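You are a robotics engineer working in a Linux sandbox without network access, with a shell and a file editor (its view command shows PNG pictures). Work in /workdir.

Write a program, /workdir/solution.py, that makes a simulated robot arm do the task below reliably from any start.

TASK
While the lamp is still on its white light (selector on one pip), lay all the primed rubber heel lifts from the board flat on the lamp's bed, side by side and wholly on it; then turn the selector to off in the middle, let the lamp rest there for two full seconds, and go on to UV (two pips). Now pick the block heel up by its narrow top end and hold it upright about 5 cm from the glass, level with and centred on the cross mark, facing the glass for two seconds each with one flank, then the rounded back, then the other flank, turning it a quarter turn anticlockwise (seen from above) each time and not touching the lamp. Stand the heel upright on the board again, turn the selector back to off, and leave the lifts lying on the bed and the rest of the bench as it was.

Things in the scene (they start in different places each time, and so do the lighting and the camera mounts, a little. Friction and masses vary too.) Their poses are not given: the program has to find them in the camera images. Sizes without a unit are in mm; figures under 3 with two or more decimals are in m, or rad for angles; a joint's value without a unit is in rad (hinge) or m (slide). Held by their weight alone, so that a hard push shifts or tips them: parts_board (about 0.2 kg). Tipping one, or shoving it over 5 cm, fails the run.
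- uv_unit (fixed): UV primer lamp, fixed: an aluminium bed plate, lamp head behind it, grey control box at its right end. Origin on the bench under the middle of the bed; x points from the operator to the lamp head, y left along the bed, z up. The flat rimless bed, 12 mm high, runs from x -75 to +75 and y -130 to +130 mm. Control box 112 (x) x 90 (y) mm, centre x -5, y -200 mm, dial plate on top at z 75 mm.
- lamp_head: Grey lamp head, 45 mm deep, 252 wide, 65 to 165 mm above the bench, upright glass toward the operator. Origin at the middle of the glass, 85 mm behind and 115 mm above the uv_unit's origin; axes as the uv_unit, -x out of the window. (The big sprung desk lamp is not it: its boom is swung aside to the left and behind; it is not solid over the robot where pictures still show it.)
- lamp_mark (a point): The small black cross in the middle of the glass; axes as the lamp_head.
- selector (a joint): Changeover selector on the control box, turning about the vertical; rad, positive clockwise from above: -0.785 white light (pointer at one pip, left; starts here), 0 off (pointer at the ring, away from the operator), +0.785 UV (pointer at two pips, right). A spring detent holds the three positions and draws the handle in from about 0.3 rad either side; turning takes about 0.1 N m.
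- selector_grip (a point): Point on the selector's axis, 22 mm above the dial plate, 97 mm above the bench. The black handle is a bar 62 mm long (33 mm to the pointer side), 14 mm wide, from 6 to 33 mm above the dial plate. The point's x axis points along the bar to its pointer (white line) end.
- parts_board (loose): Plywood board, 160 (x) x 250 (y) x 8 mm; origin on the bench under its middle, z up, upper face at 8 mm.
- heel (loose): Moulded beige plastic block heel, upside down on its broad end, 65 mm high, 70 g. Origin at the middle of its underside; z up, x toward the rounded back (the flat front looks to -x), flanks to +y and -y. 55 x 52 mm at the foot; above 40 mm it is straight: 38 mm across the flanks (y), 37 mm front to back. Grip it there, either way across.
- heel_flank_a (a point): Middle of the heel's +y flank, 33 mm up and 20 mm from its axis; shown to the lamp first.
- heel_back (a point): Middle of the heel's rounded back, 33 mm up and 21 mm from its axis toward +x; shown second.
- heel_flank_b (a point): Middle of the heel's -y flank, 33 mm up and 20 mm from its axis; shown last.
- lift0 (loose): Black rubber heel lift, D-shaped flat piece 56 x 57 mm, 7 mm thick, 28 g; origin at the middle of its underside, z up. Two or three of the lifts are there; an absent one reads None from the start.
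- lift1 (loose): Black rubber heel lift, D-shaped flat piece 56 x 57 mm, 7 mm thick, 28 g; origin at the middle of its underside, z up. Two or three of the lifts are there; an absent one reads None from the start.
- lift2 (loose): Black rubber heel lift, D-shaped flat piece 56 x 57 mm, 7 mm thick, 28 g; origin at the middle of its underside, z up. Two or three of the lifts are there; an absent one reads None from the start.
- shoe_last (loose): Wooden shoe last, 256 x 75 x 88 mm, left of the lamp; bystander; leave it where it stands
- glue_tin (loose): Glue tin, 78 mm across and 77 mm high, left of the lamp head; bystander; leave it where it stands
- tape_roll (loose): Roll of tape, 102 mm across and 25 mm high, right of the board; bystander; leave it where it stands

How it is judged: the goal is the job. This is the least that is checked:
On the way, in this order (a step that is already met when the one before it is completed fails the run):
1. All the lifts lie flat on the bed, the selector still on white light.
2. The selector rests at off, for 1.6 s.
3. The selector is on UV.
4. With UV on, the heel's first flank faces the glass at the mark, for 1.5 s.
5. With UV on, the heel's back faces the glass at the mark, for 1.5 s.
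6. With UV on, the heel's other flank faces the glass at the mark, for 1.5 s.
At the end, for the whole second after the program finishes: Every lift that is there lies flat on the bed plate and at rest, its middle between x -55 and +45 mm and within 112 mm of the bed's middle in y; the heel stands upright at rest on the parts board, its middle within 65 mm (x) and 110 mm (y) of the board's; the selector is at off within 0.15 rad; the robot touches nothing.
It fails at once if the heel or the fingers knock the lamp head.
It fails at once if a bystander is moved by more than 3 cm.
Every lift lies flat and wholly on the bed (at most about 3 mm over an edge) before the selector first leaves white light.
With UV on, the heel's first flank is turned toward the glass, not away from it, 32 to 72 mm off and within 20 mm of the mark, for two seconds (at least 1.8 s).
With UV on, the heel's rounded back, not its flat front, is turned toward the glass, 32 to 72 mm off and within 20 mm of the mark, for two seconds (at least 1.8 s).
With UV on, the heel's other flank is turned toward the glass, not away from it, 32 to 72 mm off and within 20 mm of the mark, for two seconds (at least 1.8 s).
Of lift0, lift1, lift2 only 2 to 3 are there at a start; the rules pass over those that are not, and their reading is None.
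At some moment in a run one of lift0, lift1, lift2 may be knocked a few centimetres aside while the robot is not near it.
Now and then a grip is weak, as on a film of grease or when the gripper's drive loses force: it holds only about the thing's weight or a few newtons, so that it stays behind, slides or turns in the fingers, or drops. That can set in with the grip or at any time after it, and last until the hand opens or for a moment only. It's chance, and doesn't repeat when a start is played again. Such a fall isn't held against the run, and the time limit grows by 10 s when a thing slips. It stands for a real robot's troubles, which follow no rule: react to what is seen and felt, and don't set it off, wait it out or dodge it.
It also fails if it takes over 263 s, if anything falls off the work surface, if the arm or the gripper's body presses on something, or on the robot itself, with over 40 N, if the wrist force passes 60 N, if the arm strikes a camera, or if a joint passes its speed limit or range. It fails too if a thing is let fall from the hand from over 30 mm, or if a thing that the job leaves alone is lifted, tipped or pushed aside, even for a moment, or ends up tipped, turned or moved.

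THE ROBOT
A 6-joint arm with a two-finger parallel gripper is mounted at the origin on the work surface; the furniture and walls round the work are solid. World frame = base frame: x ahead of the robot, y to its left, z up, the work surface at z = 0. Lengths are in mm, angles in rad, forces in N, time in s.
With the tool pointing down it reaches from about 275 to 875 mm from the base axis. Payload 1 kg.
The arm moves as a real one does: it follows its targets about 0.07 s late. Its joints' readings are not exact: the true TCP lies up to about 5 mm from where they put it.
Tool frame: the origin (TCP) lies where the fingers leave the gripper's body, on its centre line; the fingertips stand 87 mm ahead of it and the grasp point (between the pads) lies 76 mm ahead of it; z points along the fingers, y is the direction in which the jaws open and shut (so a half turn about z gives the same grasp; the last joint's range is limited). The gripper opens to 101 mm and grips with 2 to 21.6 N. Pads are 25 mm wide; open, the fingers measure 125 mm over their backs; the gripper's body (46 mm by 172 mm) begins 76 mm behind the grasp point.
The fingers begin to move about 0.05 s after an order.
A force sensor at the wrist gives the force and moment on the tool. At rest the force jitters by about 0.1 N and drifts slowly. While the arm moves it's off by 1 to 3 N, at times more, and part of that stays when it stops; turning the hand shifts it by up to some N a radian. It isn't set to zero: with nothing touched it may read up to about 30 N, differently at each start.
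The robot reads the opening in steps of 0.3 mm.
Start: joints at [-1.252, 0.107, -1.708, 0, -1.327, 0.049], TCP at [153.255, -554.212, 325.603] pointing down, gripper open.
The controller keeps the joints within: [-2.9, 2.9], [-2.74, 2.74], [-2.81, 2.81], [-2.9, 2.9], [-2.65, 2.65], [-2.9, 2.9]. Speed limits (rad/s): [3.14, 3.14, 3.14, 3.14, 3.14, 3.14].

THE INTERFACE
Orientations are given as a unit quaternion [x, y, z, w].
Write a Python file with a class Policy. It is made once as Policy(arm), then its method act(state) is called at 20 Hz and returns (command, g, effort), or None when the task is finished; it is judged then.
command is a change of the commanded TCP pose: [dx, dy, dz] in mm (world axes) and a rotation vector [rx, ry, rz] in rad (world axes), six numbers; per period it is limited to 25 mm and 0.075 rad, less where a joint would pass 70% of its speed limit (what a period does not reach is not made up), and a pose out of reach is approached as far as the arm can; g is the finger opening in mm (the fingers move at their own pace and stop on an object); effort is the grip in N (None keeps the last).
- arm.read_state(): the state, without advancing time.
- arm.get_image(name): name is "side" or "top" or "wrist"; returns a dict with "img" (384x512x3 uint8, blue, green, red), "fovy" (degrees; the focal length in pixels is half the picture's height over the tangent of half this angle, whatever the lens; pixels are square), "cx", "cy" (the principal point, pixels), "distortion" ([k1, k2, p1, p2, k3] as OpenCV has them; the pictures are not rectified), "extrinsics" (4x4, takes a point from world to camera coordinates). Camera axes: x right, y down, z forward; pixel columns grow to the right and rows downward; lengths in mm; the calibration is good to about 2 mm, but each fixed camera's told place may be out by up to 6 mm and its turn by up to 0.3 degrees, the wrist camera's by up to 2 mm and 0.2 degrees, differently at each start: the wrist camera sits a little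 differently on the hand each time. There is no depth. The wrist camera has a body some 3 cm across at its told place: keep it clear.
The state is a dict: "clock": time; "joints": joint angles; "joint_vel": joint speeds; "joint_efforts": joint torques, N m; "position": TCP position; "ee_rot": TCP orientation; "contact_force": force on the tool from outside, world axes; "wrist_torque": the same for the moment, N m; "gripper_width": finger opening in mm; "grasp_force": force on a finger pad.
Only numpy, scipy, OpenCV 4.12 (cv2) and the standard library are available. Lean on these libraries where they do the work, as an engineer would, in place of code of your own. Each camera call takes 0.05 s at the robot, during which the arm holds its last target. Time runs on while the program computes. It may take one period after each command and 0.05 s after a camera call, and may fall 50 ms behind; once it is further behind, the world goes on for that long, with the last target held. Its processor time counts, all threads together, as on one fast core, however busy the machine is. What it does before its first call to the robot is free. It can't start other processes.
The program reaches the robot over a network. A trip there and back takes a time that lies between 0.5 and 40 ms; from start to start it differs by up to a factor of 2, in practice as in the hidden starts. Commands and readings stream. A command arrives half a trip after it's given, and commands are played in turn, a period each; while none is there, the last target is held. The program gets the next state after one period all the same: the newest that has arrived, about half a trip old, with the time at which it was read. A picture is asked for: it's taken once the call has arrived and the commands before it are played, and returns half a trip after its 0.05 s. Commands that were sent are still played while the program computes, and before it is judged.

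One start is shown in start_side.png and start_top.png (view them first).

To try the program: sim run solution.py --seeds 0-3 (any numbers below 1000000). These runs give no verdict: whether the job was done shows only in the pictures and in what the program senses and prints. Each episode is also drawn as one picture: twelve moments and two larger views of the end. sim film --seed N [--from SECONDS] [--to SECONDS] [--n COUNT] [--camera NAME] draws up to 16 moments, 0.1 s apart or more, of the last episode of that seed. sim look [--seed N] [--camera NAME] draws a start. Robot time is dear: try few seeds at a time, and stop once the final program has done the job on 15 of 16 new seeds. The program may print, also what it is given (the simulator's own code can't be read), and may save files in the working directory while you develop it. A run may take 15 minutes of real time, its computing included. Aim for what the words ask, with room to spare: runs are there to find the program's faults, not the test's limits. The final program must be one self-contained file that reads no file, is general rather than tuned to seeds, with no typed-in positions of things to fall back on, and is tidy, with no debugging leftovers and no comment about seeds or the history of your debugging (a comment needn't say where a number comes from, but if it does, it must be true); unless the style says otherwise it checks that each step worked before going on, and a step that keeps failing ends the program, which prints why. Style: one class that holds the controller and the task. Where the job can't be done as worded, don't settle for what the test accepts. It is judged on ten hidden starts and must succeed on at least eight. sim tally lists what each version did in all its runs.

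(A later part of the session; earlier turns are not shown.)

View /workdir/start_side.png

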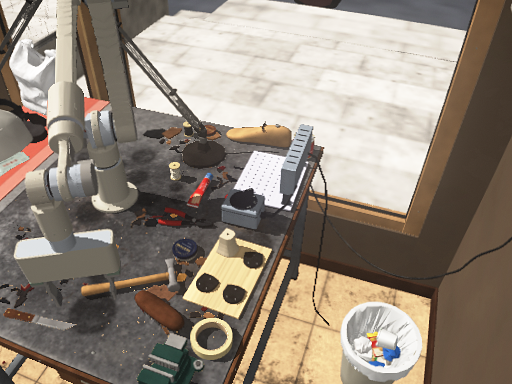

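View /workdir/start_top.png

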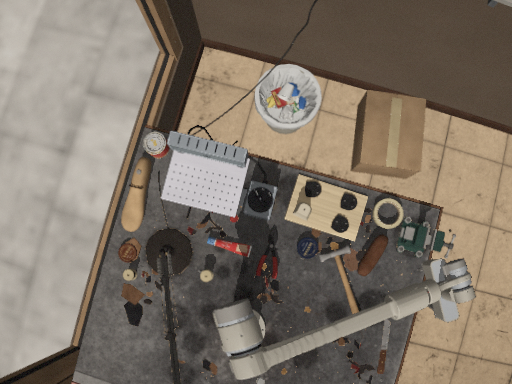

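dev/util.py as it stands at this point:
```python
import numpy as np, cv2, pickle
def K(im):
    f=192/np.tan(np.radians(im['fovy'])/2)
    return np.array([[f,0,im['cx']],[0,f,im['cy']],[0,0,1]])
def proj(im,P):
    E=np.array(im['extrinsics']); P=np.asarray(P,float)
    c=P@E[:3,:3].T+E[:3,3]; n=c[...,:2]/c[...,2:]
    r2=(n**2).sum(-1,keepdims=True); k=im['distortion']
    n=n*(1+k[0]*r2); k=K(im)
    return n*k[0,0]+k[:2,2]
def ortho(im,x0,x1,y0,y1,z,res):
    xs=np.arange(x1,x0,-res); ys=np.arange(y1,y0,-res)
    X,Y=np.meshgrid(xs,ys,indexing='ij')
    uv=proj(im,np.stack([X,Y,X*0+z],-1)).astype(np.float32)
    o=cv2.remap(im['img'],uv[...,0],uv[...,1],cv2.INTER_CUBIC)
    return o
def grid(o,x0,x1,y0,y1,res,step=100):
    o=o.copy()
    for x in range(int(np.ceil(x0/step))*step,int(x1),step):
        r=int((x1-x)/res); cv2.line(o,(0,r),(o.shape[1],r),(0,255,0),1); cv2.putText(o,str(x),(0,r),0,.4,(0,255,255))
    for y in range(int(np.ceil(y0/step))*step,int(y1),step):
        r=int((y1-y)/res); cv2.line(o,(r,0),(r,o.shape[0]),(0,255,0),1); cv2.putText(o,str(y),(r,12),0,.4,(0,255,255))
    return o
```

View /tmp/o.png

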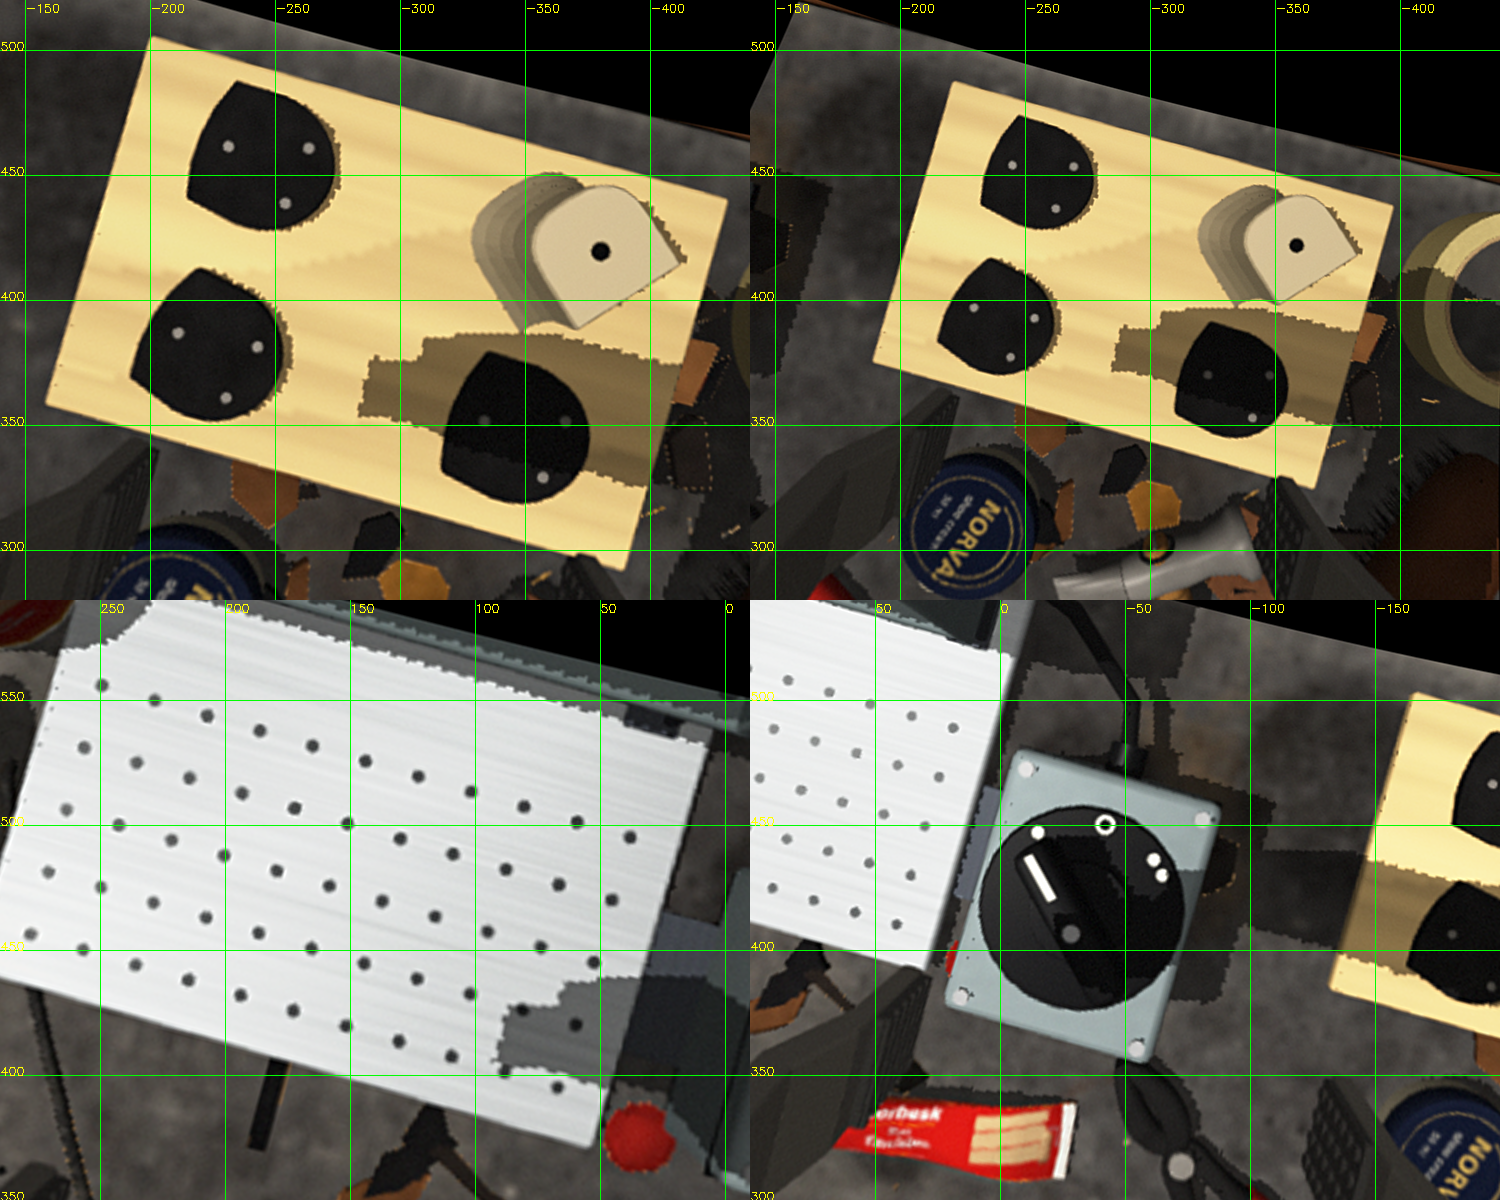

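```bash
cd /workdir/dev; cat > m1.py <<'E'
from util import *
from scipy.spatial.transform import Rotation as R
from scipy import ndimage as ni
np.set_printoptions(precision=2,suppress=True,linewidth=200)
def lortho(im,pose,z,hx,hy,res):
    xs=np.arange(hx,-hx,-res); ys=np.arange(hy,-hy,-res)
    X,Y=np.meshgrid(xs,ys,indexing='ij'); c,s=np.cos(pose[2]),np.sin(pose[2])
    uv=proj(im,np.stack([pose[0]+c*X-s*Y,pose[1]+s*X+c*Y,X*0+z],-1)).astype(np.float32)
    return cv2.remap(im['img'],uv[...,0],uv[...,1],cv2.INTER_CUBIC)
out=[]
for t in [92332,23750,15279]:
    sh,log=pickle.load(open(f'p1_{t}.pkl','rb'))
    for n,im,st in sh:
        if 'wrist' in n:
            T=np.eye(4);T[:3,:3]=R.from_quat(st['ee_rot']).as_matrix();T[:3,3]=st['position']
            print(n,(np.linalg.inv(T)@np.linalg.inv(np.array(im['extrinsics'])))[:3,2:].T.ravel())
    S={s[0]:s[1] for s in sh}
    U=None
    for v in ['bed_wrist','bedrev_wrist']:
        o=ortho(S[v],350,590,-10,310,12,.5); g=np.log(o.astype(np.float32).mean(2)+5)
        bh=cv2.morphologyEx(g,cv2.MORPH_BLACKHAT,cv2.getStructuringElement(cv2.MORPH_ELLIPSE,(17,17)))
        n,l,s,c=cv2.connectedComponentsWithStats((bh>.25).astype(np.uint8))
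        k=(s[:,4]>40)&(s[:,4]<140)&(abs(s[:,2]-s[:,3])<3)&(s[:,2]<15)
        P=np.c_[590-c[k,1]*.5,310-c[k,0]*.5]
        from scipy.optimize import least_squares
        G=np.array([(x,y) for x in range(-2,3) for y in range(-5,6)],float)
        def f(p):
            c,s=np.cos(p[2]),np.sin(p[2]); Q=(G*p[3:5])@np.array([[c,s],[-s,c]])+p[:2]
            return np.linalg.norm(Q[:,None]-P[None],axis=2).min(1)
        best=min(([x,y,a,26,22] for x in np.arange(445,490,3.) for y in np.arange(120,175,3.) for a in np.arange(-.35,-.1,.02)),key=lambda p:np.minimum(f(np.array(p)),6).sum())
        r=least_squares(f,best,loss='cauchy',f_scale=.5); print(v,r.x,np.median(r.fun))
        if U is None: U=r.x
    p=U[:3]
    a=lortho(S['bed_wrist'],p,12,100,150,.5)
    g=a.mean(2); print('front edge',100-.5*(300+np.argmin(np.diff(g[300:,150:450].mean(1)))+.5),'left',150-.5*(np.argmax(np.diff(g[150:300,:80].mean(0)))+.5),'right',150-.5*(520+np.argmin(np.diff(g[150:300,520:].mean(0)))+.5))
    c,s=np.cos(p[2]),np.sin(p[2]); q=[p[0]-5*c+200*s,p[1]-5*s-200*c,p[2]]
    out.append(np.vstack([grid(lortho(S['dial_wrist'],q,z,60,60,.25),-60,60,-60,60,.25,20) for z in (75,108)]))
cv2.imwrite('/tmp/o.png',np.hstack(out))
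sh,log=pickle.load(open('p1_23750.pkl','rb'));S={s[0]:s[1] for s in sh}
o=[grid(lortho(S['boardlow_wrist'],p,z,40,40,.16),-40,40,-40,40,.16,10) for p,z in [((457,-245,-1.97),15),((382,-224,-2.16),15),((422,-358.5,.56),73)]]
cv2.imwrite('/tmp/o2.png',np.hstack(o))
E
python3 m1.py
```

View /tmp/o.png

View /tmp/o2.png

```text
board_wrist [ -0.28   0.     0.96  73.77 -14.79 -60.83]
boardlow_wrist [ -0.28   0.     0.96  73.72 -14.78 -60.72]
dial_wrist [ -0.28   0.     0.96  73.73 -14.78 -60.75]
bed_wrist [ -0.28   0.     0.96  73.73 -14.79 -60.75]
bedrev_wrist [ -0.28   0.     0.96  73.74 -14.81 -60.71]
bed_wrist [471.92 149.87  -0.18  26.    22.08] 0.501792269032647
bedrev_wrist [468.88 122.88  -0.17  26.04  21.98] 0.4128240536412356
front edge -71.75 left 126.75 right -130.75
board_wrist [ -0.28   0.     0.96  73.76 -14.78 -60.83]
boardlow_wrist [ -0.28   0.     0.96  73.72 -14.78 -60.72]
dial_wrist [ -0.28   0.     0.96  73.72 -14.78 -60.75]
bed_wrist [ -0.28   0.     0.96  73.73 -14.79 -60.75]
bedrev_wrist [ -0.28   0.     0.96  73.74 -14.8  -60.72]
bed_wrist [475.42 158.61  -0.28  25.98  21.98] 0.4526328659314289
bedrev_wrist [478.24 156.16  -0.28  25.96  22.07] 0.8336356361940235
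front edge -71.25 left 129.25 right -130.25
board_wrist [ -0.28   0.     0.96  73.76 -14.78 -60.83]
boardlow_wrist [ -0.28   0.     0.96  73.72 -14.78 -60.72]
dial_wrist [ -0.28   0.     0.96  73.72 -14.78 -60.74]
bed_wrist [ -0.28   0.     0.96  73.73 -14.79 -60.75]
bedrev_wrist [ -0.28   0.     0.96  73.74 -14.8  -60.72]
bed_wrist [466.25 144.04  -0.27  26.09  22.03] 0.21340993847004888
bedrev_wrist [466.12 141.18  -0.26  26.05  22.01] 0.8552677341321352
front edge -72.25 left 129.75 right -130.25
```

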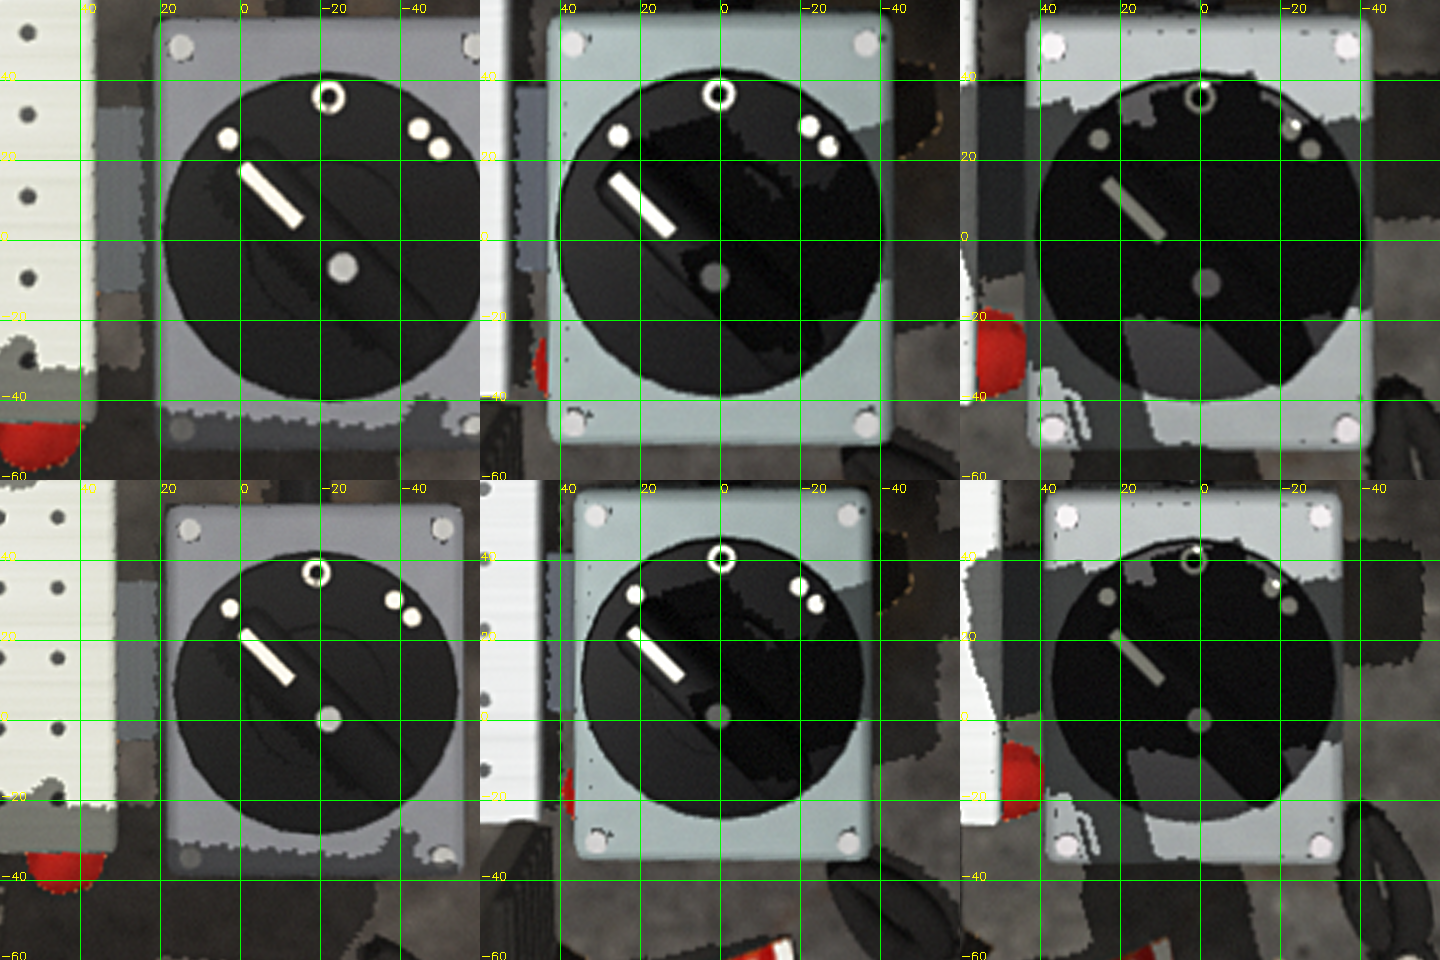

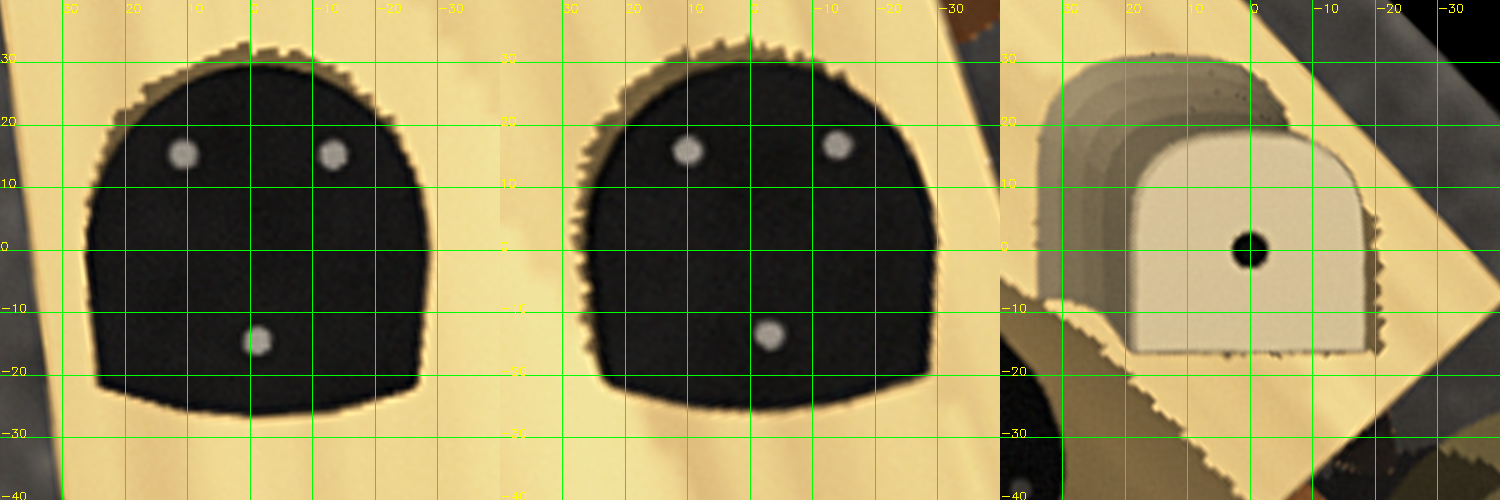

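```bash
cd /workdir/dev; cat > vis.py <<'E'
import cv2
import numpy as np
from scipy import ndimage, optimize
from scipy.spatial.transform import Rotation

cv2.setNumThreads(1)

BRIGHT, DARK, EITHER = -1, 1, 0     # how the inside of an outline compares with its outside


def outline(corners, z, inside, weight=1.0, closed=True):
    """Edge samples of an anticlockwise polygon: rows of x, y, z, normal's angle, polarity, weight."""
    points = np.array([complex(*c) for c in corners])
    ends = np.roll(points, -1) if closed else points[1:]
    rows = []
    for a, b in zip(points, ends):
        count = int(np.ceil(abs(b - a) / 2))
        for p in a + (b - a) * (np.arange(count) + 0.5) / count:
            rows.append([p.real, p.imag, z, np.angle(b - a) - np.pi / 2, inside, abs(b - a) / count * weight])
    return np.array(rows)


def arc(x, y, radius, start=0.0, stop=2 * np.pi, count=25):
    return [(x + radius * np.cos(a), y + radius * np.sin(a)) for a in np.linspace(start, stop, count)]


def disc(x, y, radius, z, inside, weight=1.0):
    return outline(arc(x, y, radius, count=int(9 + radius)), z, inside, weight, closed=False)


def box(x0, x1, y0, y1):
    return [(x0, y0), (x1, y0), (x1, y1), (x0, y1)]


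BOARD = outline(box(-80, 80, -125, 125), 8, BRIGHT)
UNIT = np.vstack([outline([(60, 130), (-75, 130), (-75, -130), (60, -130)], 12, BRIGHT, closed=False),
                  disc(-5, -200, 41, 75, DARK)])
UNIT_CLOSE = np.vstack([UNIT] + [disc(x, y, 2.5, 12, DARK, 0.5)
                                 for x in np.arange(-54.5, 50, 26) for y in range(-110, 111, 22)])
HANDLE = np.vstack([outline(box(12, 31, -2, 2), 108, BRIGHT), disc(0, 0, 3.3, 108, BRIGHT)])
LIFT = np.vstack([outline(arc(0, 0, 27.8, -np.pi / 2, np.pi / 2)
                          + [(-22.5, 26), (-26.5, 13), (-28, 0), (-26.5, -13), (-22.5, -26)], 7, DARK)]
                 + [disc(x, y, 2.4, 7, BRIGHT, 0.6) for x, y in [(14, 12), (14, -12), (-16, 0)]])
HEEL = np.vstack([outline(arc(4.8, -4, 15, -np.pi / 2, 0, 9) + arc(4.8, 4, 15, 0, np.pi / 2, 9)
                          + [(-17, 19), (-17, -19)], 65, EITHER),
                  disc(0, 0, 3, 65, DARK, 3.0)])


def rectify(view, corner, size, step, z):
    """The horizontal plane at height z as seen in a view; columns run along x and rows along y."""
    height = view["img"].shape[0]
    focal = height / 2 / np.tan(np.radians(view["fovy"]) / 2)
    lens = np.array([[focal, 0, view["cx"]], [0, focal, view["cy"]], [0, 0, 1]])
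    plane = np.array([[step, 0, corner[0]], [0, step, corner[1]], [0, 0, z], [0, 0, 1]])
    to_camera = np.asarray(view["extrinsics"])[:3] @ plane
    maps = cv2.initUndistortRectifyMap(lens, np.asarray(view["distortion"]), None,
                                       np.linalg.inv(to_camera), size, cv2.CV_32FC1)
    return cv2.remap(view["img"], *maps, cv2.INTER_LINEAR, borderMode=cv2.BORDER_REPLICATE)


def edge_field(picture):
    """Edge directions with and without polarity; taken on log intensity, so that shade does not dim them."""
    level = cv2.GaussianBlur(np.log(picture.astype(np.float32) + 10), None, 0.8)
    slope = cv2.Sobel(level, -1, 1, 0, scale=0.125) + 1j * cv2.Sobel(level, -1, 0, 1, scale=0.125)
    grey = slope.mean(2)
    signed = grey / np.sqrt(cv2.dilate(abs(grey) ** 2, None) + 0.04 ** 2)
    unsigned = (slope ** 2).sum(2) / (cv2.dilate((abs(slope) ** 2).sum(2), None) + 0.025 ** 2)
    return np.dstack([signed.real, signed.imag, unsigned.real, unsigned.imag]).astype(np.float32)


def turned(shape, yaw):
    """A shape's sample positions at a yaw, and the edge field that each of them expects."""
    points = (shape[:, 0] + 1j * shape[:, 1]) * np.exp(1j * yaw)
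    normal = np.exp(1j * (shape[:, 3] + yaw))
    signed = normal * shape[:, 4] * shape[:, 5]
    unsigned = normal ** 2 * (shape[:, 4] == EITHER) * shape[:, 5]
    return np.c_[points.real, points.imag], np.c_[signed.real, signed.imag, unsigned.real, unsigned.imag]


def match(view, shape, centre, reach, yaws, base=0.0, step=1.0, count=1):
    """The best placings (x, y, yaw, score) of a shape standing at height base within reach of centre."""
    pad = int(np.hypot(shape[:, 0], shape[:, 1]).max() / step) + 3
    half = np.ceil(np.broadcast_to(reach, 2) / step).astype(int) + pad
    corner = np.asarray(centre[:2]) - half * step
    layers = [(shape[shape[:, 2] == z], edge_field(rectify(view, corner, tuple(2 * half + 1), step, base + z)))
              for z in np.unique(shape[:, 2])]

    def sweep(yaw):
        total = 0
        for part, field in layers:
            points, expected = turned(part, yaw)
            kernel = np.zeros((2 * pad + 1, 2 * pad + 1, 4), np.float32)
            columns, rows = (np.rint(points / step).astype(int) + pad).T
            np.add.at(kernel, (rows, columns), expected)
            total = total + cv2.matchTemplate(field, kernel, cv2.TM_CCORR)
        return total

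    def misfit(pose):
        total = 0
        for part, field in layers:
            points, expected = turned(part, pose[2])
            pixels = ((points + pose[:2] - corner) / step).astype(np.float32)
            total += (cv2.remap(field, pixels[None], None, cv2.INTER_LINEAR)[0] * expected).sum()
        return -total / shape[:, 5].sum()

    scores = np.array([sweep(yaw) for yaw in yaws])
    found = []
    for _ in range(count):
        turn, row, column = np.unravel_index(scores.argmax(), scores.shape)
        start = np.r_[corner + (np.array([column, row]) + pad) * step, yaws[turn]]
        simplex = start + np.vstack([np.zeros(3), np.diag([step, step, 1.5 / pad])])
        fit = optimize.minimize(misfit, start, method="Nelder-Mead",
                                options={"initial_simplex": simplex, "xatol": 0.02, "fatol": 1e-3})
        found.append(np.r_[fit.x, -fit.fun])
        rows, columns = np.ogrid[:scores.shape[1], :scores.shape[2]]
        scores[:, np.hypot(rows - row, columns - column) < 0.7 * pad] = -np.inf
    return found
E
cat > t1.py <<'E'
from vis import *
import pickle,time
np.set_printoptions(precision=2,suppress=True,linewidth=200)
ALL=np.arange(-np.pi,np.pi,np.pi/24)
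def T(n,*a,**k):
    t=time.process_time(); r=match(*a,**k); print('  ',n,round(time.process_time()-t,2),*r); return r
for t in [92332,23750,15279]:
    sh,log=pickle.load(open(f'p1_{t}.pkl','rb')); S={s[0]:s[1] for s in sh}; print(t)
    u=T('unit',S['start_top'],UNIT,(475,0),(250,550),np.arange(-.8,.8,.04),step=4,count=2)[0]
    b=T('board',S['start_top'],BOARD,(475,0),(250,550),np.arange(-.8,.8,.04),step=4,count=2)[0]
    u=T('unitw',S['bed_wrist'],UNIT_CLOSE,u,14,u[2]+np.arange(-.05,.051,.0125),step=1.25)[0]
    b=T('boardw',S['board_wrist'],BOARD,b,14,b[2]+np.arange(-.05,.051,.0125),step=1.25)[0]
    T('lifts',S['board_wrist'],LIFT,b,(130,160),ALL[::2],base=8,step=1.5,count=5)
    T('lifts',S['boardlow_wrist'],LIFT,b,(130,160),ALL[::2],base=8,step=1.5,count=5)
    T('nolifts',S['bed_wrist'],LIFT,u,(230,260),ALL[::2],base=8,step=1.5,count=3)
    T('nolifts',S['dial_wrist'],LIFT,(350,-50),(130,160),ALL[::2],base=0,step=1.5,count=3)
    T('heel',S['board_wrist'],HEEL,b,(100,140),ALL,base=8,step=1,count=2)
    T('heel',S['boardlow_wrist'],HEEL,b,(100,140),ALL,base=8,step=1,count=2)
    c,s=np.cos(u[2]),np.sin(u[2]); q=np.array([u[0]-5*c+200*s,u[1]-5*s-200*c]); print('   ',q)
    T('handle',S['dial_wrist'],HANDLE,q,8,u[2]+np.arange(-1,1,.04),step=.7)
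E
python3 t1.py
```

```text
92332
   unit 1.48 [464.96 137.48  -0.18   0.86] [ 389.   -289.8    -0.23    0.48]
   board 0.58 [ 393.43 -294.32   -0.23    0.89] [471.69 133.11  -0.18   0.54]
   unitw 0.62 [470.55 127.31  -0.17   0.8 ]
   boardw 0.11 [ 393.78 -304.68   -0.23    0.83]
   lifts 0.25 [ 450.74 -243.02   -2.04    0.91] [ 372.75 -225.81   -1.73    0.91] [ 420.01 -366.71   -1.57    0.82] [ 334.96 -349.47   -2.32    0.41] [ 265.2  -228.61   -1.84    0.42]
   lifts 0.23 [ 451.57 -242.87   -2.04    0.91] [ 420.8  -366.44   -1.56    0.81] [ 373.53 -225.76   -1.75    0.9 ] [ 495.7  -425.13   -0.27    0.4 ] [ 338.19 -351.2     2.33    0.39]
   nolifts 0.85 [399.24 -27.9   -1.83   0.41] [466.2  -40.93   1.21   0.39] [599.61 291.69  -1.69   0.41]
   nolifts 0.28 [ 428.7  -157.47    2.94    0.48] [401.27 -93.59  -0.84   0.39] [293.89 -97.12  -3.13   0.35]
   heel 0.83 [ 336.99 -353.59   -0.75    0.65] [ 473.98 -184.51   -0.92    0.36]
   heel 0.85 [ 337.44 -353.43   -0.74    0.55] [ 298.99 -238.66    1.89    0.44]
    [431.08 -68.82]
   handle 0.14 [428.69 -67.78   0.61   0.86]
23750
   unit 1.51 [484.25 165.15  -0.28   0.83] [ 403.8  -283.96   -0.28    0.52]
   board 0.66 [ 408.36 -289.56   -0.28    0.9 ] [489.4  159.3   -0.28   0.52]
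   unitw 0.74 [478.41 157.68  -0.28   0.83]
   boardw 0.16 [ 397.52 -295.08   -0.28    0.82]
   lifts 0.38 [ 378.61 -225.43   -2.15    0.91] [ 454.63 -246.41   -1.98    0.89] [ 345.74 -348.04   -1.96    0.88] [ 481.01 -164.99   -2.68    0.47] [ 282.53 -303.58    2.12    0.4 ]
   lifts 0.38 [ 379.33 -225.19   -2.13    0.89] [ 455.35 -245.88   -1.98    0.9 ] [ 346.55 -347.27   -1.95    0.84] [ 482.8  -166.14   -2.72    0.48] [ 498.37 -414.09    1.22    0.41]
   nolifts 1.14 [413.69  14.32  -0.3    0.45] [540.99 339.14  -2.14   0.43] [368.16 145.69  -3.24   0.43]
   nolifts 0.34 [384.04 -44.86  -0.8    0.41] [293.2  -56.41   0.68   0.39] [375.81 -16.55   2.06   0.38]
   heel 0.89 [ 421.43 -358.82    0.56    0.62] [ 297.78 -220.26   -1.64    0.41]
   heel 0.7 [ 421.68 -358.57    0.51    0.63] [ 310.26 -224.4    -3.09    0.44]
    [418.25 -33.12]
   handle 0.13 [416.29 -31.75   0.51   0.87]
15279
   unit 1.44 [466.21 140.85  -0.27   0.81] [ 383.58 -300.3    -0.26    0.46]
   board 0.55 [ 388.05 -305.58   -0.27    0.86] [475.61 142.88  -0.27   0.62]
   unitw 0.46 [468.75 143.49  -0.26   0.82]
   boardw 0.1 [ 384.43 -301.55   -0.28    0.87]
   lifts 0.23 [ 329.48 -353.41   -2.17    0.84] [ 408.68 -380.18   -2.19    0.84] [ 280.   -202.64    0.43    0.42] [ 277.21 -301.46    2.83    0.43] [ 306.68 -202.93    0.96    0.37]
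   lifts 0.26 [ 409.56 -379.72   -2.19    0.79] [ 329.96 -353.31   -2.18    0.77] [ 278.03 -301.89    2.89    0.45] [ 271.03 -202.68    1.18    0.47] [ 354.48 -344.93   -0.26    0.44]
   nolifts 0.87 [541.07 334.06   1.49   0.46] [472.7  -20.9   -0.34   0.45] [441.58 194.58  -1.76   0.4 ]
   nolifts 0.36 [398.67 -21.9   -1.85   0.39] [421.26   4.06  -1.6    0.36] [338.68  63.57   2.36   0.36]
   heel 0.85 [ 443.76 -244.47   -0.66    0.63] [ 302.52 -222.42   -3.03    0.38]
   heel 0.92 [ 443.63 -243.95   -0.62    0.56] [ 311.85 -225.56   -0.8     0.44]
    [411.6  -48.24]
   handle 0.12 [409.11 -47.15   0.51   0.85]
```

```bash
cd /workdir; cat > dev/ctl.py <<'E'


def to_world(frame, point):
    """A point given in a planar frame (x, y, yaw), in world coordinates."""
    p = complex(*frame[:2]) + complex(*point[:2]) * np.exp(1j * frame[2])
    return np.array([p.real, p.imag])


def to_local(frame, point):
    point = np.asarray(point, float)
    p = (point[..., 0] + 1j * point[..., 1] - complex(*frame[:2])) * np.exp(-1j * frame[2])
    return np.stack([p.real, p.imag], -1)


def wrap(angle):
    return (angle + np.pi) % (2 * np.pi) - np.pi


def gap(a, b):
    return np.hypot(a[0] - b[0], a[1] - b[1])


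def pointing_down(yaw):
    return Rotation.from_euler("xz", [np.pi, yaw])


class Policy:
    """Runs the task as a generator that yields one command a period.

    A hand pose is (x, y, height of the fingertips, yaw of the tool's x axis), the tool pointing down.
    """

    def __init__(self, arm):
        self.arm = arm
        self.state = None
        self.pose = None
        self.opening, self.effort = OPEN, GRIP
        self.unit = self.board = self.heel = None
        self.height_error = 0.0
        self.script = self.run()

    def act(self, state):
        self.state = state
        try:
            return next(self.script), self.opening, self.effort
        except StopIteration:
            return None
        except RuntimeError as reason:
            print(f"Stopped at {state['clock']:.0f} s: {reason}")
            return None

    def report(self, text):
        print(f"{self.state['clock']:5.1f} s  {text}")

    # ---- the task

    def run(self):
        yield from self.find_bench()
        yield from self.lay_lifts()
        yield from self.turn_selector(OFF)
        yield from self.wait(DWELL)
        yield from self.turn_selector(UV)
        yield from self.cure_heel()
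        yield from self.turn_selector(OFF)
        yield from self.lay_lifts()
        self.report("finished")

    def find_bench(self):
        """Finds the lamp and the board from above, then exactly with the wrist camera."""
        facing = np.arange(-0.8, 0.8, 0.04)
        for _ in range(TRIES):
            view = self.arm.get_image("top")
            unit, board = (match(view, shape, *WORKSPACE, facing, step=4)[0] for shape in (UNIT, BOARD))
            yield from self.wait(0.1)
            if min(unit[3], board[3]) > 0.6:
                break
        else:
            raise RuntimeError("the top camera does not show the lamp and the board")
        self.unit, self.board = unit, board
        self.pose = self.measured_pose()
        self.unit = yield from self.refine(UNIT_CLOSE, unit, "the lamp's bed")
        self.board = yield from self.refine(BOARD, board, "the board")
        self.lift_count = 0

    def refine(self, shape, frame, name):
        for attempt in range(TRIES):
            view = yield from self.look_down(to_world(frame, (10, 15 * attempt)), frame[2])
            found = match(view, shape, frame, 25, frame[2] + np.linspace(-0.06, 0.06, 7), step=1.3)[0]
            if found[3] > 0.6:
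                return found
        raise RuntimeError(f"the wrist camera does not show {name}")

    # ---- lifts

    def lay_lifts(self):
        """Brings lifts to the bed until all of them are seen lying well on it."""
        on_bed, lost_at = [], None
        for _ in range(4 * TRIES):
            if self.lift_count:
                on_bed = yield from self.see_lifts(self.unit, (110, 165))
            laid = [lift for lift in on_bed if self.lies_well(lift, on_bed)]
            if self.lift_count and len(laid) >= self.lift_count:
                self.report(f"{len(laid)} lifts lie on the bed")
                return
            others = on_bed
            waiting = [lift for lift in on_bed if not self.lies_well(lift, on_bed)]
            if not waiting:
                others = waiting = yield from self.see_lifts(self.board, (110, 155), with_heel=True)
                self.lift_count = max(self.lift_count, len(on_bed) + len(waiting), 2)
            if not waiting:
                others = waiting = yield from self.search_lifts(on_bed, lost_at)
            lift = max(waiting, key=lambda lift: self.plan_lift_grip(lift, others)[0])
            if (yield from self.pick_lift(lift, others)):
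                lost_at = yield from self.place_lift([other for other in on_bed if other is not lift])
        raise RuntimeError("the lifts could not all be laid on the bed")

    def see_lifts(self, frame, reach, with_heel=False):
        view = yield from self.look_down(to_world(frame, (10, 0)), frame[2])
        base = self.surface(frame)
        if with_heel:
            heel = match(view, HEEL, frame, (100, 140), COMPASS, base)[0]
            self.heel = heel if heel[3] > HEEL_SEEN else self.heel
        found = match(view, LIFT, frame, np.add(reach, 20), COMPASS[::2], base, step=1.5, count=4)
        return [lift for lift in found if lift[3] > LIFT_SEEN]

    def search_lifts(self, on_bed, lost_at):
        """Looks for a dropped lift where it was lost and along the way from the board to the bed."""
        places = [] if lost_at is None else [lost_at]
        for place in places + [to_world(self.unit, (-60, y)) for y in (-300, -150, 0)]:
            view = yield from self.look_down(place, self.unit[2])
            found = match(view, LIFT, place, 140, COMPASS[::2], step=1.5, count=4)
            found = [lift for lift in found if lift[3] > LIFT_SEEN and all(gap(lift, o) > 25 for o in on_bed)]
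            if found:
                return found
        raise RuntimeError("a lift is missing")

    def lies_well(self, lift, lifts):
        x, y = to_local(self.unit, lift)
        return -43 < x < 38 and abs(y) < 98 and all(gap(lift, other) > 52 for other in lifts if other is not lift)

    def plan_lift_grip(self, lift, lifts):
        """Merit and yaw of the best grip: clear of the neighbours, and front to back if that is possible."""
        base = self.surface(lift)
        obstacles = self.obstacles([other for other in lifts if gap(other, lift) > 15], self.heel)
        options = []
        for turn in np.arange(-2 * np.pi, 2 * np.pi, np.pi / 18):
            pose = np.r_[lift[:2], base, wrap(lift[2]) + np.pi / 2 + turn]
            if self.within_wrist_range(pose):
                astride = any(self.surface(to_world(pose[[0, 1, 3]], (0, y))) > base for y in (-48, 48))
                merit = (min(self.clearance(pose, LIFT_OPENING, obstacles), 10) - 4 * abs(np.sin(turn))
                         - 3 * abs(np.sin(2 * turn)) - 0.7 * abs(pose[3] - self.unit[2]) - 20 * astride)
                options.append((merit, pose[3]))
        return max(options)

    def pick_lift(self, lift, lifts):
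        base = self.surface(lift)
        yield from self.travel([*lift[:2], HOVER, self.plan_lift_grip(lift, lifts)[1]])
        view = yield from self.look()
        seen = match(view, LIFT, lift, 12, lift[2] + np.linspace(-0.3, 0.3, 7), base)[0]
        if seen[3] < LIFT_SEEN:
            self.report("the lift is no longer where it was seen")
            return False
        yaw = self.pose[3] + seen[2] - lift[2]
        self.opening = LIFT_OPENING
        yield from self.move([*seen[:2], base + 60, yaw], [*seen[:2], base + 9, yaw])
        height = yield from self.touch(base - 9)
        if height is not None and abs(height - base) < 5.5:
            self.height_error = height - base
        yield from self.rise(self.pose[2] + 0.5)
        width = yield from self.close()
        if not 50 < width < 67:
            self.report(f"the fingers closed to {width:.0f} mm, not on a lift")
            yield from self.release(LIFT_OPENING)
            return False
        yield from self.rise(self.pose[2] + 15, speed=50)
        return True

    def place_lift(self, on_bed):
        """Lays the lift in the hand on a free part of the bed; returns where it was lost, if it was."""
        obstacles = self.obstacles(on_bed, None)
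        row = (np.arange(self.lift_count) - (self.lift_count - 1) / 2) * ROW_PITCH
        options = []
        for x in ROW_X + np.arange(-10, 56, 5):
            for y in np.arange(-90, 91, 2):
                spot = to_world(self.unit, (x, y))
                if all(gap(spot, other) > 65 for other in on_bed):
                    cost = 2 * abs(x - ROW_X) + abs(row - y).min() - 0.02 * y
                    options += [(cost + abs(yaw - self.pose[3]), *spot, BED_TOP, yaw)
                                for yaw in self.unit[2] + np.array([-0.5, 0.5, 1.0]) * np.pi]
        for _, *pose in sorted(options):
            if self.within_wrist_range(pose) and self.clearance(pose, LIFT_OPENING, obstacles) > 9:
                break
        else:
            raise RuntimeError("there is no room for a lift on the bed")
        x, y, _, yaw = pose
        if not (yield from self.carry([x, y, BED_TOP + 9, yaw], 0, self.heel)):
            self.report("the lift slipped out of the fingers")
            yield from self.release(LIFT_OPENING)
            return self.pose[:2].copy()
        yield from self.touch(BED_TOP - 9)
        yield from self.release(LIFT_OPENING)
        return None

    # ---- selector

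    def turn_selector(self, position):
        axis = to_world(self.unit, SELECTOR)
        for _ in range(TRIES + 1):
            view = yield from self.look_down(axis, self.unit[2], height=150)
            handle = match(view, HANDLE, axis, 10, self.unit[2] + np.arange(-1.1, 1.1, 0.05), step=0.7)[0]
            if handle[3] < 0.55:
                continue
            angle = self.unit[2] - handle[2]
            if abs(angle - position) < 0.1:
                self.report(f"the selector stands at {angle:.2f} rad")
                return
            self.opening = 45
            grip = np.r_[handle[:2], HANDLE_GRIP + self.height_error, handle[2]]
            yield from self.move(grip + [0, 0, 40, 0])
            yield from self.settle()
            yield from self.move(grip, speed=80)
            width = yield from self.close()
            if 10 < width < 20:
                yield from self.move([*self.pose[:3], self.unit[2] - position], turn_rate=0.7)
                yield from self.wait(0.3)
            yield from self.release(45)
        raise RuntimeError(f"the selector could not be set to {position:.2f} rad")

    # ---- heel

    def cure_heel(self):
        """Shows the heel's three faces to the glass and stands it on the board again."""
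        faces = [-np.pi / 2, 0, np.pi / 2]
        if self.heel is None:
            raise RuntimeError("the heel was not seen on the board")
        heel = yield from self.see_heel(self.heel)
        home = heel.copy()
        for _ in range(TRIES + 1):
            offset = yield from self.pick_heel(heel)
            held = offset is not None
            spot = to_world(self.unit, (GLASS_X - STAND_OFF - 20, 0))
            height = MARK_Z - 33 + HEEL_GRIP + self.height_error
            first = True
            while held and faces:
                pose = [*spot, height, self.unit[2] + faces[0] + offset]
                if first:
                    held = yield from self.carry(pose, HEEL_GRIP, None)
                else:
                    held = yield from self.move(pose, holding=True, turn_rate=0.8)
                first = False
                for _ in range(5):
                    if held:
                        yield from self.wait(DWELL / 5)
                        held = yield from self.heel_is_held()
                if held:
                    faces.pop(0)
                    self.report(f"face {3 - len(faces)} of the heel has been shown")
            if held:
                yaw = self.nearest_yaw(home, home[2] + offset)
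                held = yield from self.carry([*home[:2], BOARD_TOP + HEEL_GRIP + 15, yaw], HEEL_GRIP, None)
            if held:
                yield from self.touch(BOARD_TOP + HEEL_GRIP - 10)
            place = self.pose[:2].copy()
            yield from self.release(HEEL_OPENING)
            heel = self.heel = yield from self.see_heel(place)
            if not faces and np.all(abs(to_local(self.board, heel)) < (58, 100)):
                self.report("the heel stands on the board")
                return
        raise RuntimeError("the heel keeps slipping")

    def nearest_yaw(self, place, yaw):
        options = [y for y in yaw + np.arange(-8, 9) * np.pi / 2 if self.within_wrist_range([*place[:2], 0, y])]
        return min(options, key=lambda y: abs(y - self.pose[3]))

    def see_heel(self, place):
        for reach in (25, 80, 80):
            view = yield from self.look_down(place, self.unit[2], height=130)
            heel = match(view, HEEL, place, reach, COMPASS, self.surface(place), step=0.8)[0]
            if heel[3] > HEEL_SEEN:
                if gap(heel, place) < 15:
                    return heel
                place = heel
        raise RuntimeError("the heel is not to be seen standing upright")

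    def pick_heel(self, heel):
        base = self.surface(heel)
        for offset in (0, np.pi / 2):
            pose = np.r_[heel[:2], base + HEEL_GRIP + self.height_error, wrap(heel[2] + offset + 0.5) - 0.5]
            if self.within_wrist_range(pose):
                break
        self.opening = HEEL_OPENING
        yield from self.move(pose + [0, 0, 45, 0])
        yield from self.settle()
        yield from self.move(pose, speed=80)
        width = yield from self.close()
        if not 33 < width < 43:
            self.report(f"the fingers closed to {width:.0f} mm, not on the heel")
            return None
        self.heel_offset = offset
        self.heel_in_hand = yield from self.locate_in_hand()
        yield from self.rise(self.pose[2] + 15, speed=50)
        return offset if (yield from self.heel_is_held()) else None

    def locate_in_hand(self):
        view = self.arm.get_image("wrist")
        yield from self.wait(0.05)
        hand = self.measured_pose()
        yaws = hand[3] - self.heel_offset + np.linspace(-0.2, 0.2, 5)
        heel = match(view, HEEL, hand, 14, yaws, hand[2] - HEEL_GRIP, step=0.8)[0]
        return np.r_[to_local(hand[[0, 1, 3]], heel), wrap(heel[2] - hand[3]), heel[3]]

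    def heel_is_held(self):
        yield from self.wait(0.2)
        seen = yield from self.locate_in_hand()
        self.report(f"in hand {seen.round(2)}")
        return self.grip_holds() and gap(seen, self.heel_in_hand) < 4

    # ---- what is where

    def surface(self, point):
        """Height of what a thing at this point rests on."""
        x, y = to_local(self.unit, point)
        if -75 < x < 130 and abs(y) < 130:
            return BED_TOP
        if abs(x + 5) < 56 and abs(y + 200) < 45:
            return BOX_TOP
        return BOARD_TOP if np.all(abs(to_local(self.board, point)) < (80, 125)) else 0.0

    def obstacles(self, lifts, heel):
        """Points (x, y, top) round the things that the hand must keep clear of."""
        rims = [(self.unit, outline(box(GLASS_X - 3, GLASS_X + 45, -126, 126), 165, EITHER)),
                (self.unit, outline(box(-61, 51, -245, -155), BOX_TOP, EITHER)),
                (self.unit, disc(*SELECTOR, 34, 108, EITHER))]
        rims += [(lift, LIFT + [0, 0, self.surface(lift), 0, 0, 0]) for lift in lifts]
        if heel is not None:
            rims.append((heel, disc(0, 0, 33, self.surface(heel) + 65, EITHER)))
        return np.vstack([np.c_[turned(rim, frame[2])[0] + frame[:2], rim[:, 2]] for frame, rim in rims])

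    @staticmethod
    def clearance(pose, opening, obstacles):
        """Least horizontal distance from the fingers, the gripper's body and the camera to an obstacle."""
        points = to_local([pose[0], pose[1], pose[3]], obstacles)
        parts = [((0, 0), (13, opening / 2 + 12), 0), ((0, 0), (23, 86), 87), ((55, 15), (38, 18), 125)]
        least = np.inf
        for middle, half, underside in parts:
            excess = abs(points[obstacles[:, 2] > pose[2] + underside - 8] - middle) - half
            distances = np.linalg.norm(np.maximum(excess, 0), axis=1) + np.minimum(excess.max(1), 0)
            least = distances.min(initial=least)
        return least

    @staticmethod
    def within_wrist_range(pose):
        first_joint = np.arctan2(pose[1], pose[0]) + SHOULDER_OFFSET / np.hypot(pose[0], pose[1])
        return abs(first_joint - pose[3]) < 2.78

    # ---- looking

    def look(self):
        yield from self.settle()
        return self.arm.get_image("wrist")

    def look_down(self, point, yaw, height=SURVEY):
        """A wrist picture taken from straight above a point."""
        self.opening = OPEN
        yield from self.travel([*to_world([*point[:2], yaw], -CAMERA), height, yaw])
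        return (yield from self.look())

    # ---- the hand

    def close(self):
        self.opening = 0
        yield from self.wait(0.3)
        for _ in range(20):
            width = self.state["gripper_width"]
            yield from self.wait(0.15)
            if abs(self.state["gripper_width"] - width) < 0.2:
                break
        self.held_width = self.state["gripper_width"]
        return self.held_width

    def grip_holds(self):
        return self.state["gripper_width"] > self.held_width - 8

    def release(self, opening):
        self.opening = opening
        for _ in range(30):
            yield from self.wait(0.05)
            if self.state["gripper_width"] > opening - 2:
                break
        yield from self.rise(self.pose[2] + 30)

    # ---- the arm

    def measured_pose(self):
        ahead = Rotation.from_quat(self.state["ee_rot"]).apply([1, 0, 0])
        return np.r_[np.subtract(self.state["position"], [0, 0, FINGER]), np.arctan2(ahead[1], ahead[0])]

    def wait(self, seconds):
        for _ in range(round(seconds / PERIOD)):
            yield np.zeros(6)

    def step_to(self, pose):
        change = pose - self.pose
        self.pose = np.array(pose)
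        return np.r_[change[:3], 0, 0, change[3]]

    def move(self, *poses, speed=280.0, turn_rate=1.1, holding=False):
        """Moves smoothly through the poses; when holding, stops and returns False if the grip is lost."""
        path = np.vstack([self.pose, *poses])
        legs = np.diff(path, axis=0)
        times = np.maximum(np.linalg.norm(legs[:, :3], axis=1) / speed, abs(legs[:, 3]) / turn_rate)
        times = np.r_[0, np.cumsum(times + 1e-3)]
        clock = np.arange(-3, np.ceil(times[-1] / PERIOD) + 5) * PERIOD
        track = np.array([np.interp(clock, times, column) for column in path.T]).T
        for pose in ndimage.convolve1d(track, np.array([1, 2, 3, 4, 3, 2, 1]) / 16, axis=0, mode="nearest"):
            yield self.step_to(pose)
            if holding and not self.grip_holds():
                return False
        return True

    def rise(self, height, **options):
        return (yield from self.move([*self.pose[:2], height, self.pose[3]], **options))

    def travel(self, pose):
        """Takes the empty hand to a pose, keeping above everything on the way."""
        level = max(pose[2], TRAVEL)
        start = [*self.pose[:2], max(self.pose[2], TRAVEL), self.pose[3]]
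        yield from self.move(start, [*pose[:2], level, pose[3]], pose)

    def carry(self, pose, hang, heel):
        """Carries a thing that hangs below the fingertips low over the bench, round the front of the control box."""
        start, goal = to_local(self.unit, self.pose), to_local(self.unit, pose)
        lane = [y for y in (-290, -110) if min(start[1], goal[1]) < y < max(start[1], goal[1])]
        lane = sorted(lane, key=lambda y: abs(y - start[1]))
        places = np.array([self.pose[:2], *(to_world(self.unit, (LANE_X, y)) for y in lane), pose[:2]])
        way = np.r_[0, np.cumsum(np.linalg.norm(np.diff(places, axis=0), axis=1) + 1e-3)]
        yaws = np.interp(way, way[[0, -1]], [self.pose[3], pose[3]])
        path = np.c_[places, np.full(len(places), CARRY + hang), yaws]
        path[[0, -1], 2] = np.maximum(path[0, 2], [self.pose[2], pose[2]])
        obstacles = self.obstacles([], heel)
        for leg in range(len(path) - 1):
            for _ in range(8):
                samples = np.linspace(path[leg], path[leg + 1], 20)[1:-1]
                if all(self.clearance(p, self.held_width, obstacles) > 8 and
                       np.all(np.hypot(*(obstacles[obstacles[:, 2] > p[2] - hang - 8, :2] - p[:2]).T) > 40)
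                       for p in samples):
                    break
                path[leg:leg + 2, 2] = np.maximum(path[leg:leg + 2, 2], path[leg:leg + 2, 2].min() + 15)
        if not (yield from self.move(path[0], speed=120, holding=True)):
            return False
        if not (yield from self.move(*path[1:], speed=180, holding=True)):
            return False
        return (yield from self.move(pose, speed=120, holding=True))

    def settle(self):
        """Lets the arm come to rest and takes up what is left between its pose and the intended one."""
        for _ in range(3):
            yield from self.wait(0.25)
            shift = self.pose[:3] - self.measured_pose()[:3]
            turn = (pointing_down(self.pose[3]) * Rotation.from_quat(self.state["ee_rot"]).inv()).as_rotvec()
            if np.linalg.norm(shift) < 1.5 and np.linalg.norm(turn) < 0.005:
                return
            for _ in range(4):
                yield np.r_[shift, turn] / 4

    def touch(self, lowest):
        """Feels its way down to a contact and rests there lightly; returns its height, or None if there is none."""
        yield from self.wait(0.25)
        forces = [self.state["contact_force"][2]] * 8
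        while self.pose[2] > lowest:
            yield self.step_to(self.pose - [0, 0, 0.5, 0])
            forces.append(self.state["contact_force"][2])
            if forces[-1] - np.median(forces[-9:-3]) > 3.0:
                height = self.measured_pose()[2]
                yield self.step_to(np.r_[self.pose[:2], height, self.pose[3]])
                yield from self.wait(0.15)
                return height
        return None
E
cat > dev/consts.py <<'E'

PERIOD = 0.05
TRIES = 3
FINGER = 87.0
CAMERA = np.array([74.0, 15.0])
SHOULDER_OFFSET = 28.0
OPEN, LIFT_OPENING, HEEL_OPENING = 100.0, 74.0, 70.0
GRIP = 20.0
WORKSPACE = (475, 0), (250, 550)
COMPASS = np.arange(-np.pi, np.pi, np.pi / 24)
LIFT_SEEN, HEEL_SEEN = 0.6, 0.48
BOARD_TOP, BED_TOP, BOX_TOP = 8.0, 12.0, 75.0
GLASS_X, MARK_Z = 85.0, 115.0
SELECTOR = (-7, -200)
OFF, UV = 0.0, 0.785
DWELL = 2.2
STAND_OFF = 51.0
ROW_X, ROW_PITCH = -24.0, 68.0
LANE_X = -122.0
SURVEY, TRAVEL, HOVER, CARRY = 185.0, 130.0, 95.0, 38.0
HANDLE_GRIP, HEEL_GRIP = 89.0, 44.0
E
cat > dev/wrap.py <<'E'


import pickle as _pk
_Base = Policy
_match = match
_LOG = {'views': [], 'states': [], 'matches': [], 'reports': []}
def match(view, shape, *a, **k):
    r = _match(view, shape, *a, **k)
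    name = [n for n, v in globals().items() if v is shape and n.isupper()]
    _LOG['matches'].append((len(_LOG['views']) - 1, name[0] if name else '?', a, k, r))
    return r
class _Arm:
    def __init__(s, arm, p): s.a = arm; s.p = p
    def get_image(s, n):
        v = s.a.get_image(n); _LOG['views'].append((n, s.p.state['clock'], v)); return v
    def read_state(s): return s.a.read_state()
class Policy(_Base):
    def __init__(s, arm):
        super().__init__(_Arm(arm, s)); s._n = 0
    def _dump(s):
        tag = int(_LOG['views'][0][2]['img'].sum() % 1000000)
        _pk.dump(_LOG, open(f'/workdir/dev/logs/{tag}.pkl', 'wb')); return tag
    def act(s, st):
        try:
            r = super().act(st)
        except Exception:
            import traceback; traceback.print_exc(); r = None
        _LOG['states'].append(dict(st, pose=None if s.pose is None else s.pose.copy(), g=s.opening))
        if s._n == 0: print('tag', s._dump())
        s._n += 1
        if r is None or s._n % 400 == 0: s._dump()
        return r
E
mkdir -p dev/logs; cat dev/vis.py dev/consts.py dev/ctl.py > solution.py; cat solution.py dev/wrap.py > dev/run.py; time sim run dev/run.py --seeds 1
```

```text
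seed 1: ran (140.77 s, 5.38 s of it while the program computed)
  peaks (forces smoothed over 0.04 s; joint_speed as a share of its limit): {'wrist_N': 7.99, 'joint_speed': 0.37}
  printed:
    tag 192332
     72.3 s  3 lifts lie on the bed
     80.7 s  the selector stands at -0.00 rad
     90.6 s  the selector stands at 0.79 rad
     98.1 s  in hand [0.63 1.03 0.   0.6 ]
    103.5 s  in hand [ 0.72  0.93 -0.01  0.62]
    104.3 s  in hand [ 0.75  0.96 -0.01  0.62]
    105.0 s  in hand [ 0.74  0.92 -0.01  0.62]
    105.8 s  in hand [ 0.74  0.93 -0.01  0.62]
    106.6 s  in hand [ 0.72  0.94 -0.01  0.62]
    106.6 s  face 1 of the heel has been shown
    109.7 s  in hand [0.72 0.9  0.03 0.57]
    110.5 s  in hand [0.66 0.84 0.02 0.57]
    111.3 s  in hand [0.68 0.91 0.02 0.57]
    112.0 s  in hand [0.73 0.89 0.02 0.57]
    112.8 s  in hand [0.71 0.84 0.03 0.57]
    112.8 s  face 2 of the heel has been shown
    116.0 s  in hand [ 0.8   1.03 -0.01  0.56]
    116.8 s  in hand [ 0.84  0.97 -0.01  0.55]
    117.5 s  in hand [ 0.81  1.01 -0.    0.55]
    118.3 s  in hand [ 0.82  0.98 -0.01  0.55]
    119.0 s  in hand [ 0.82  1.04 -0.    0.55]
    119.0 s  face 3 of the heel has been shown
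    128.6 s  the heel stands on the board
    137.3 s  the selector stands at -0.01 rad
    138.9 s  3 lifts lie on the bed
    138.9 s  finished
seed 1 drawn, picture: /workdir/pics/film_5_1.png
1 run

real	4m12.478s
user	0m0.040s
sys	0m0.014s
```

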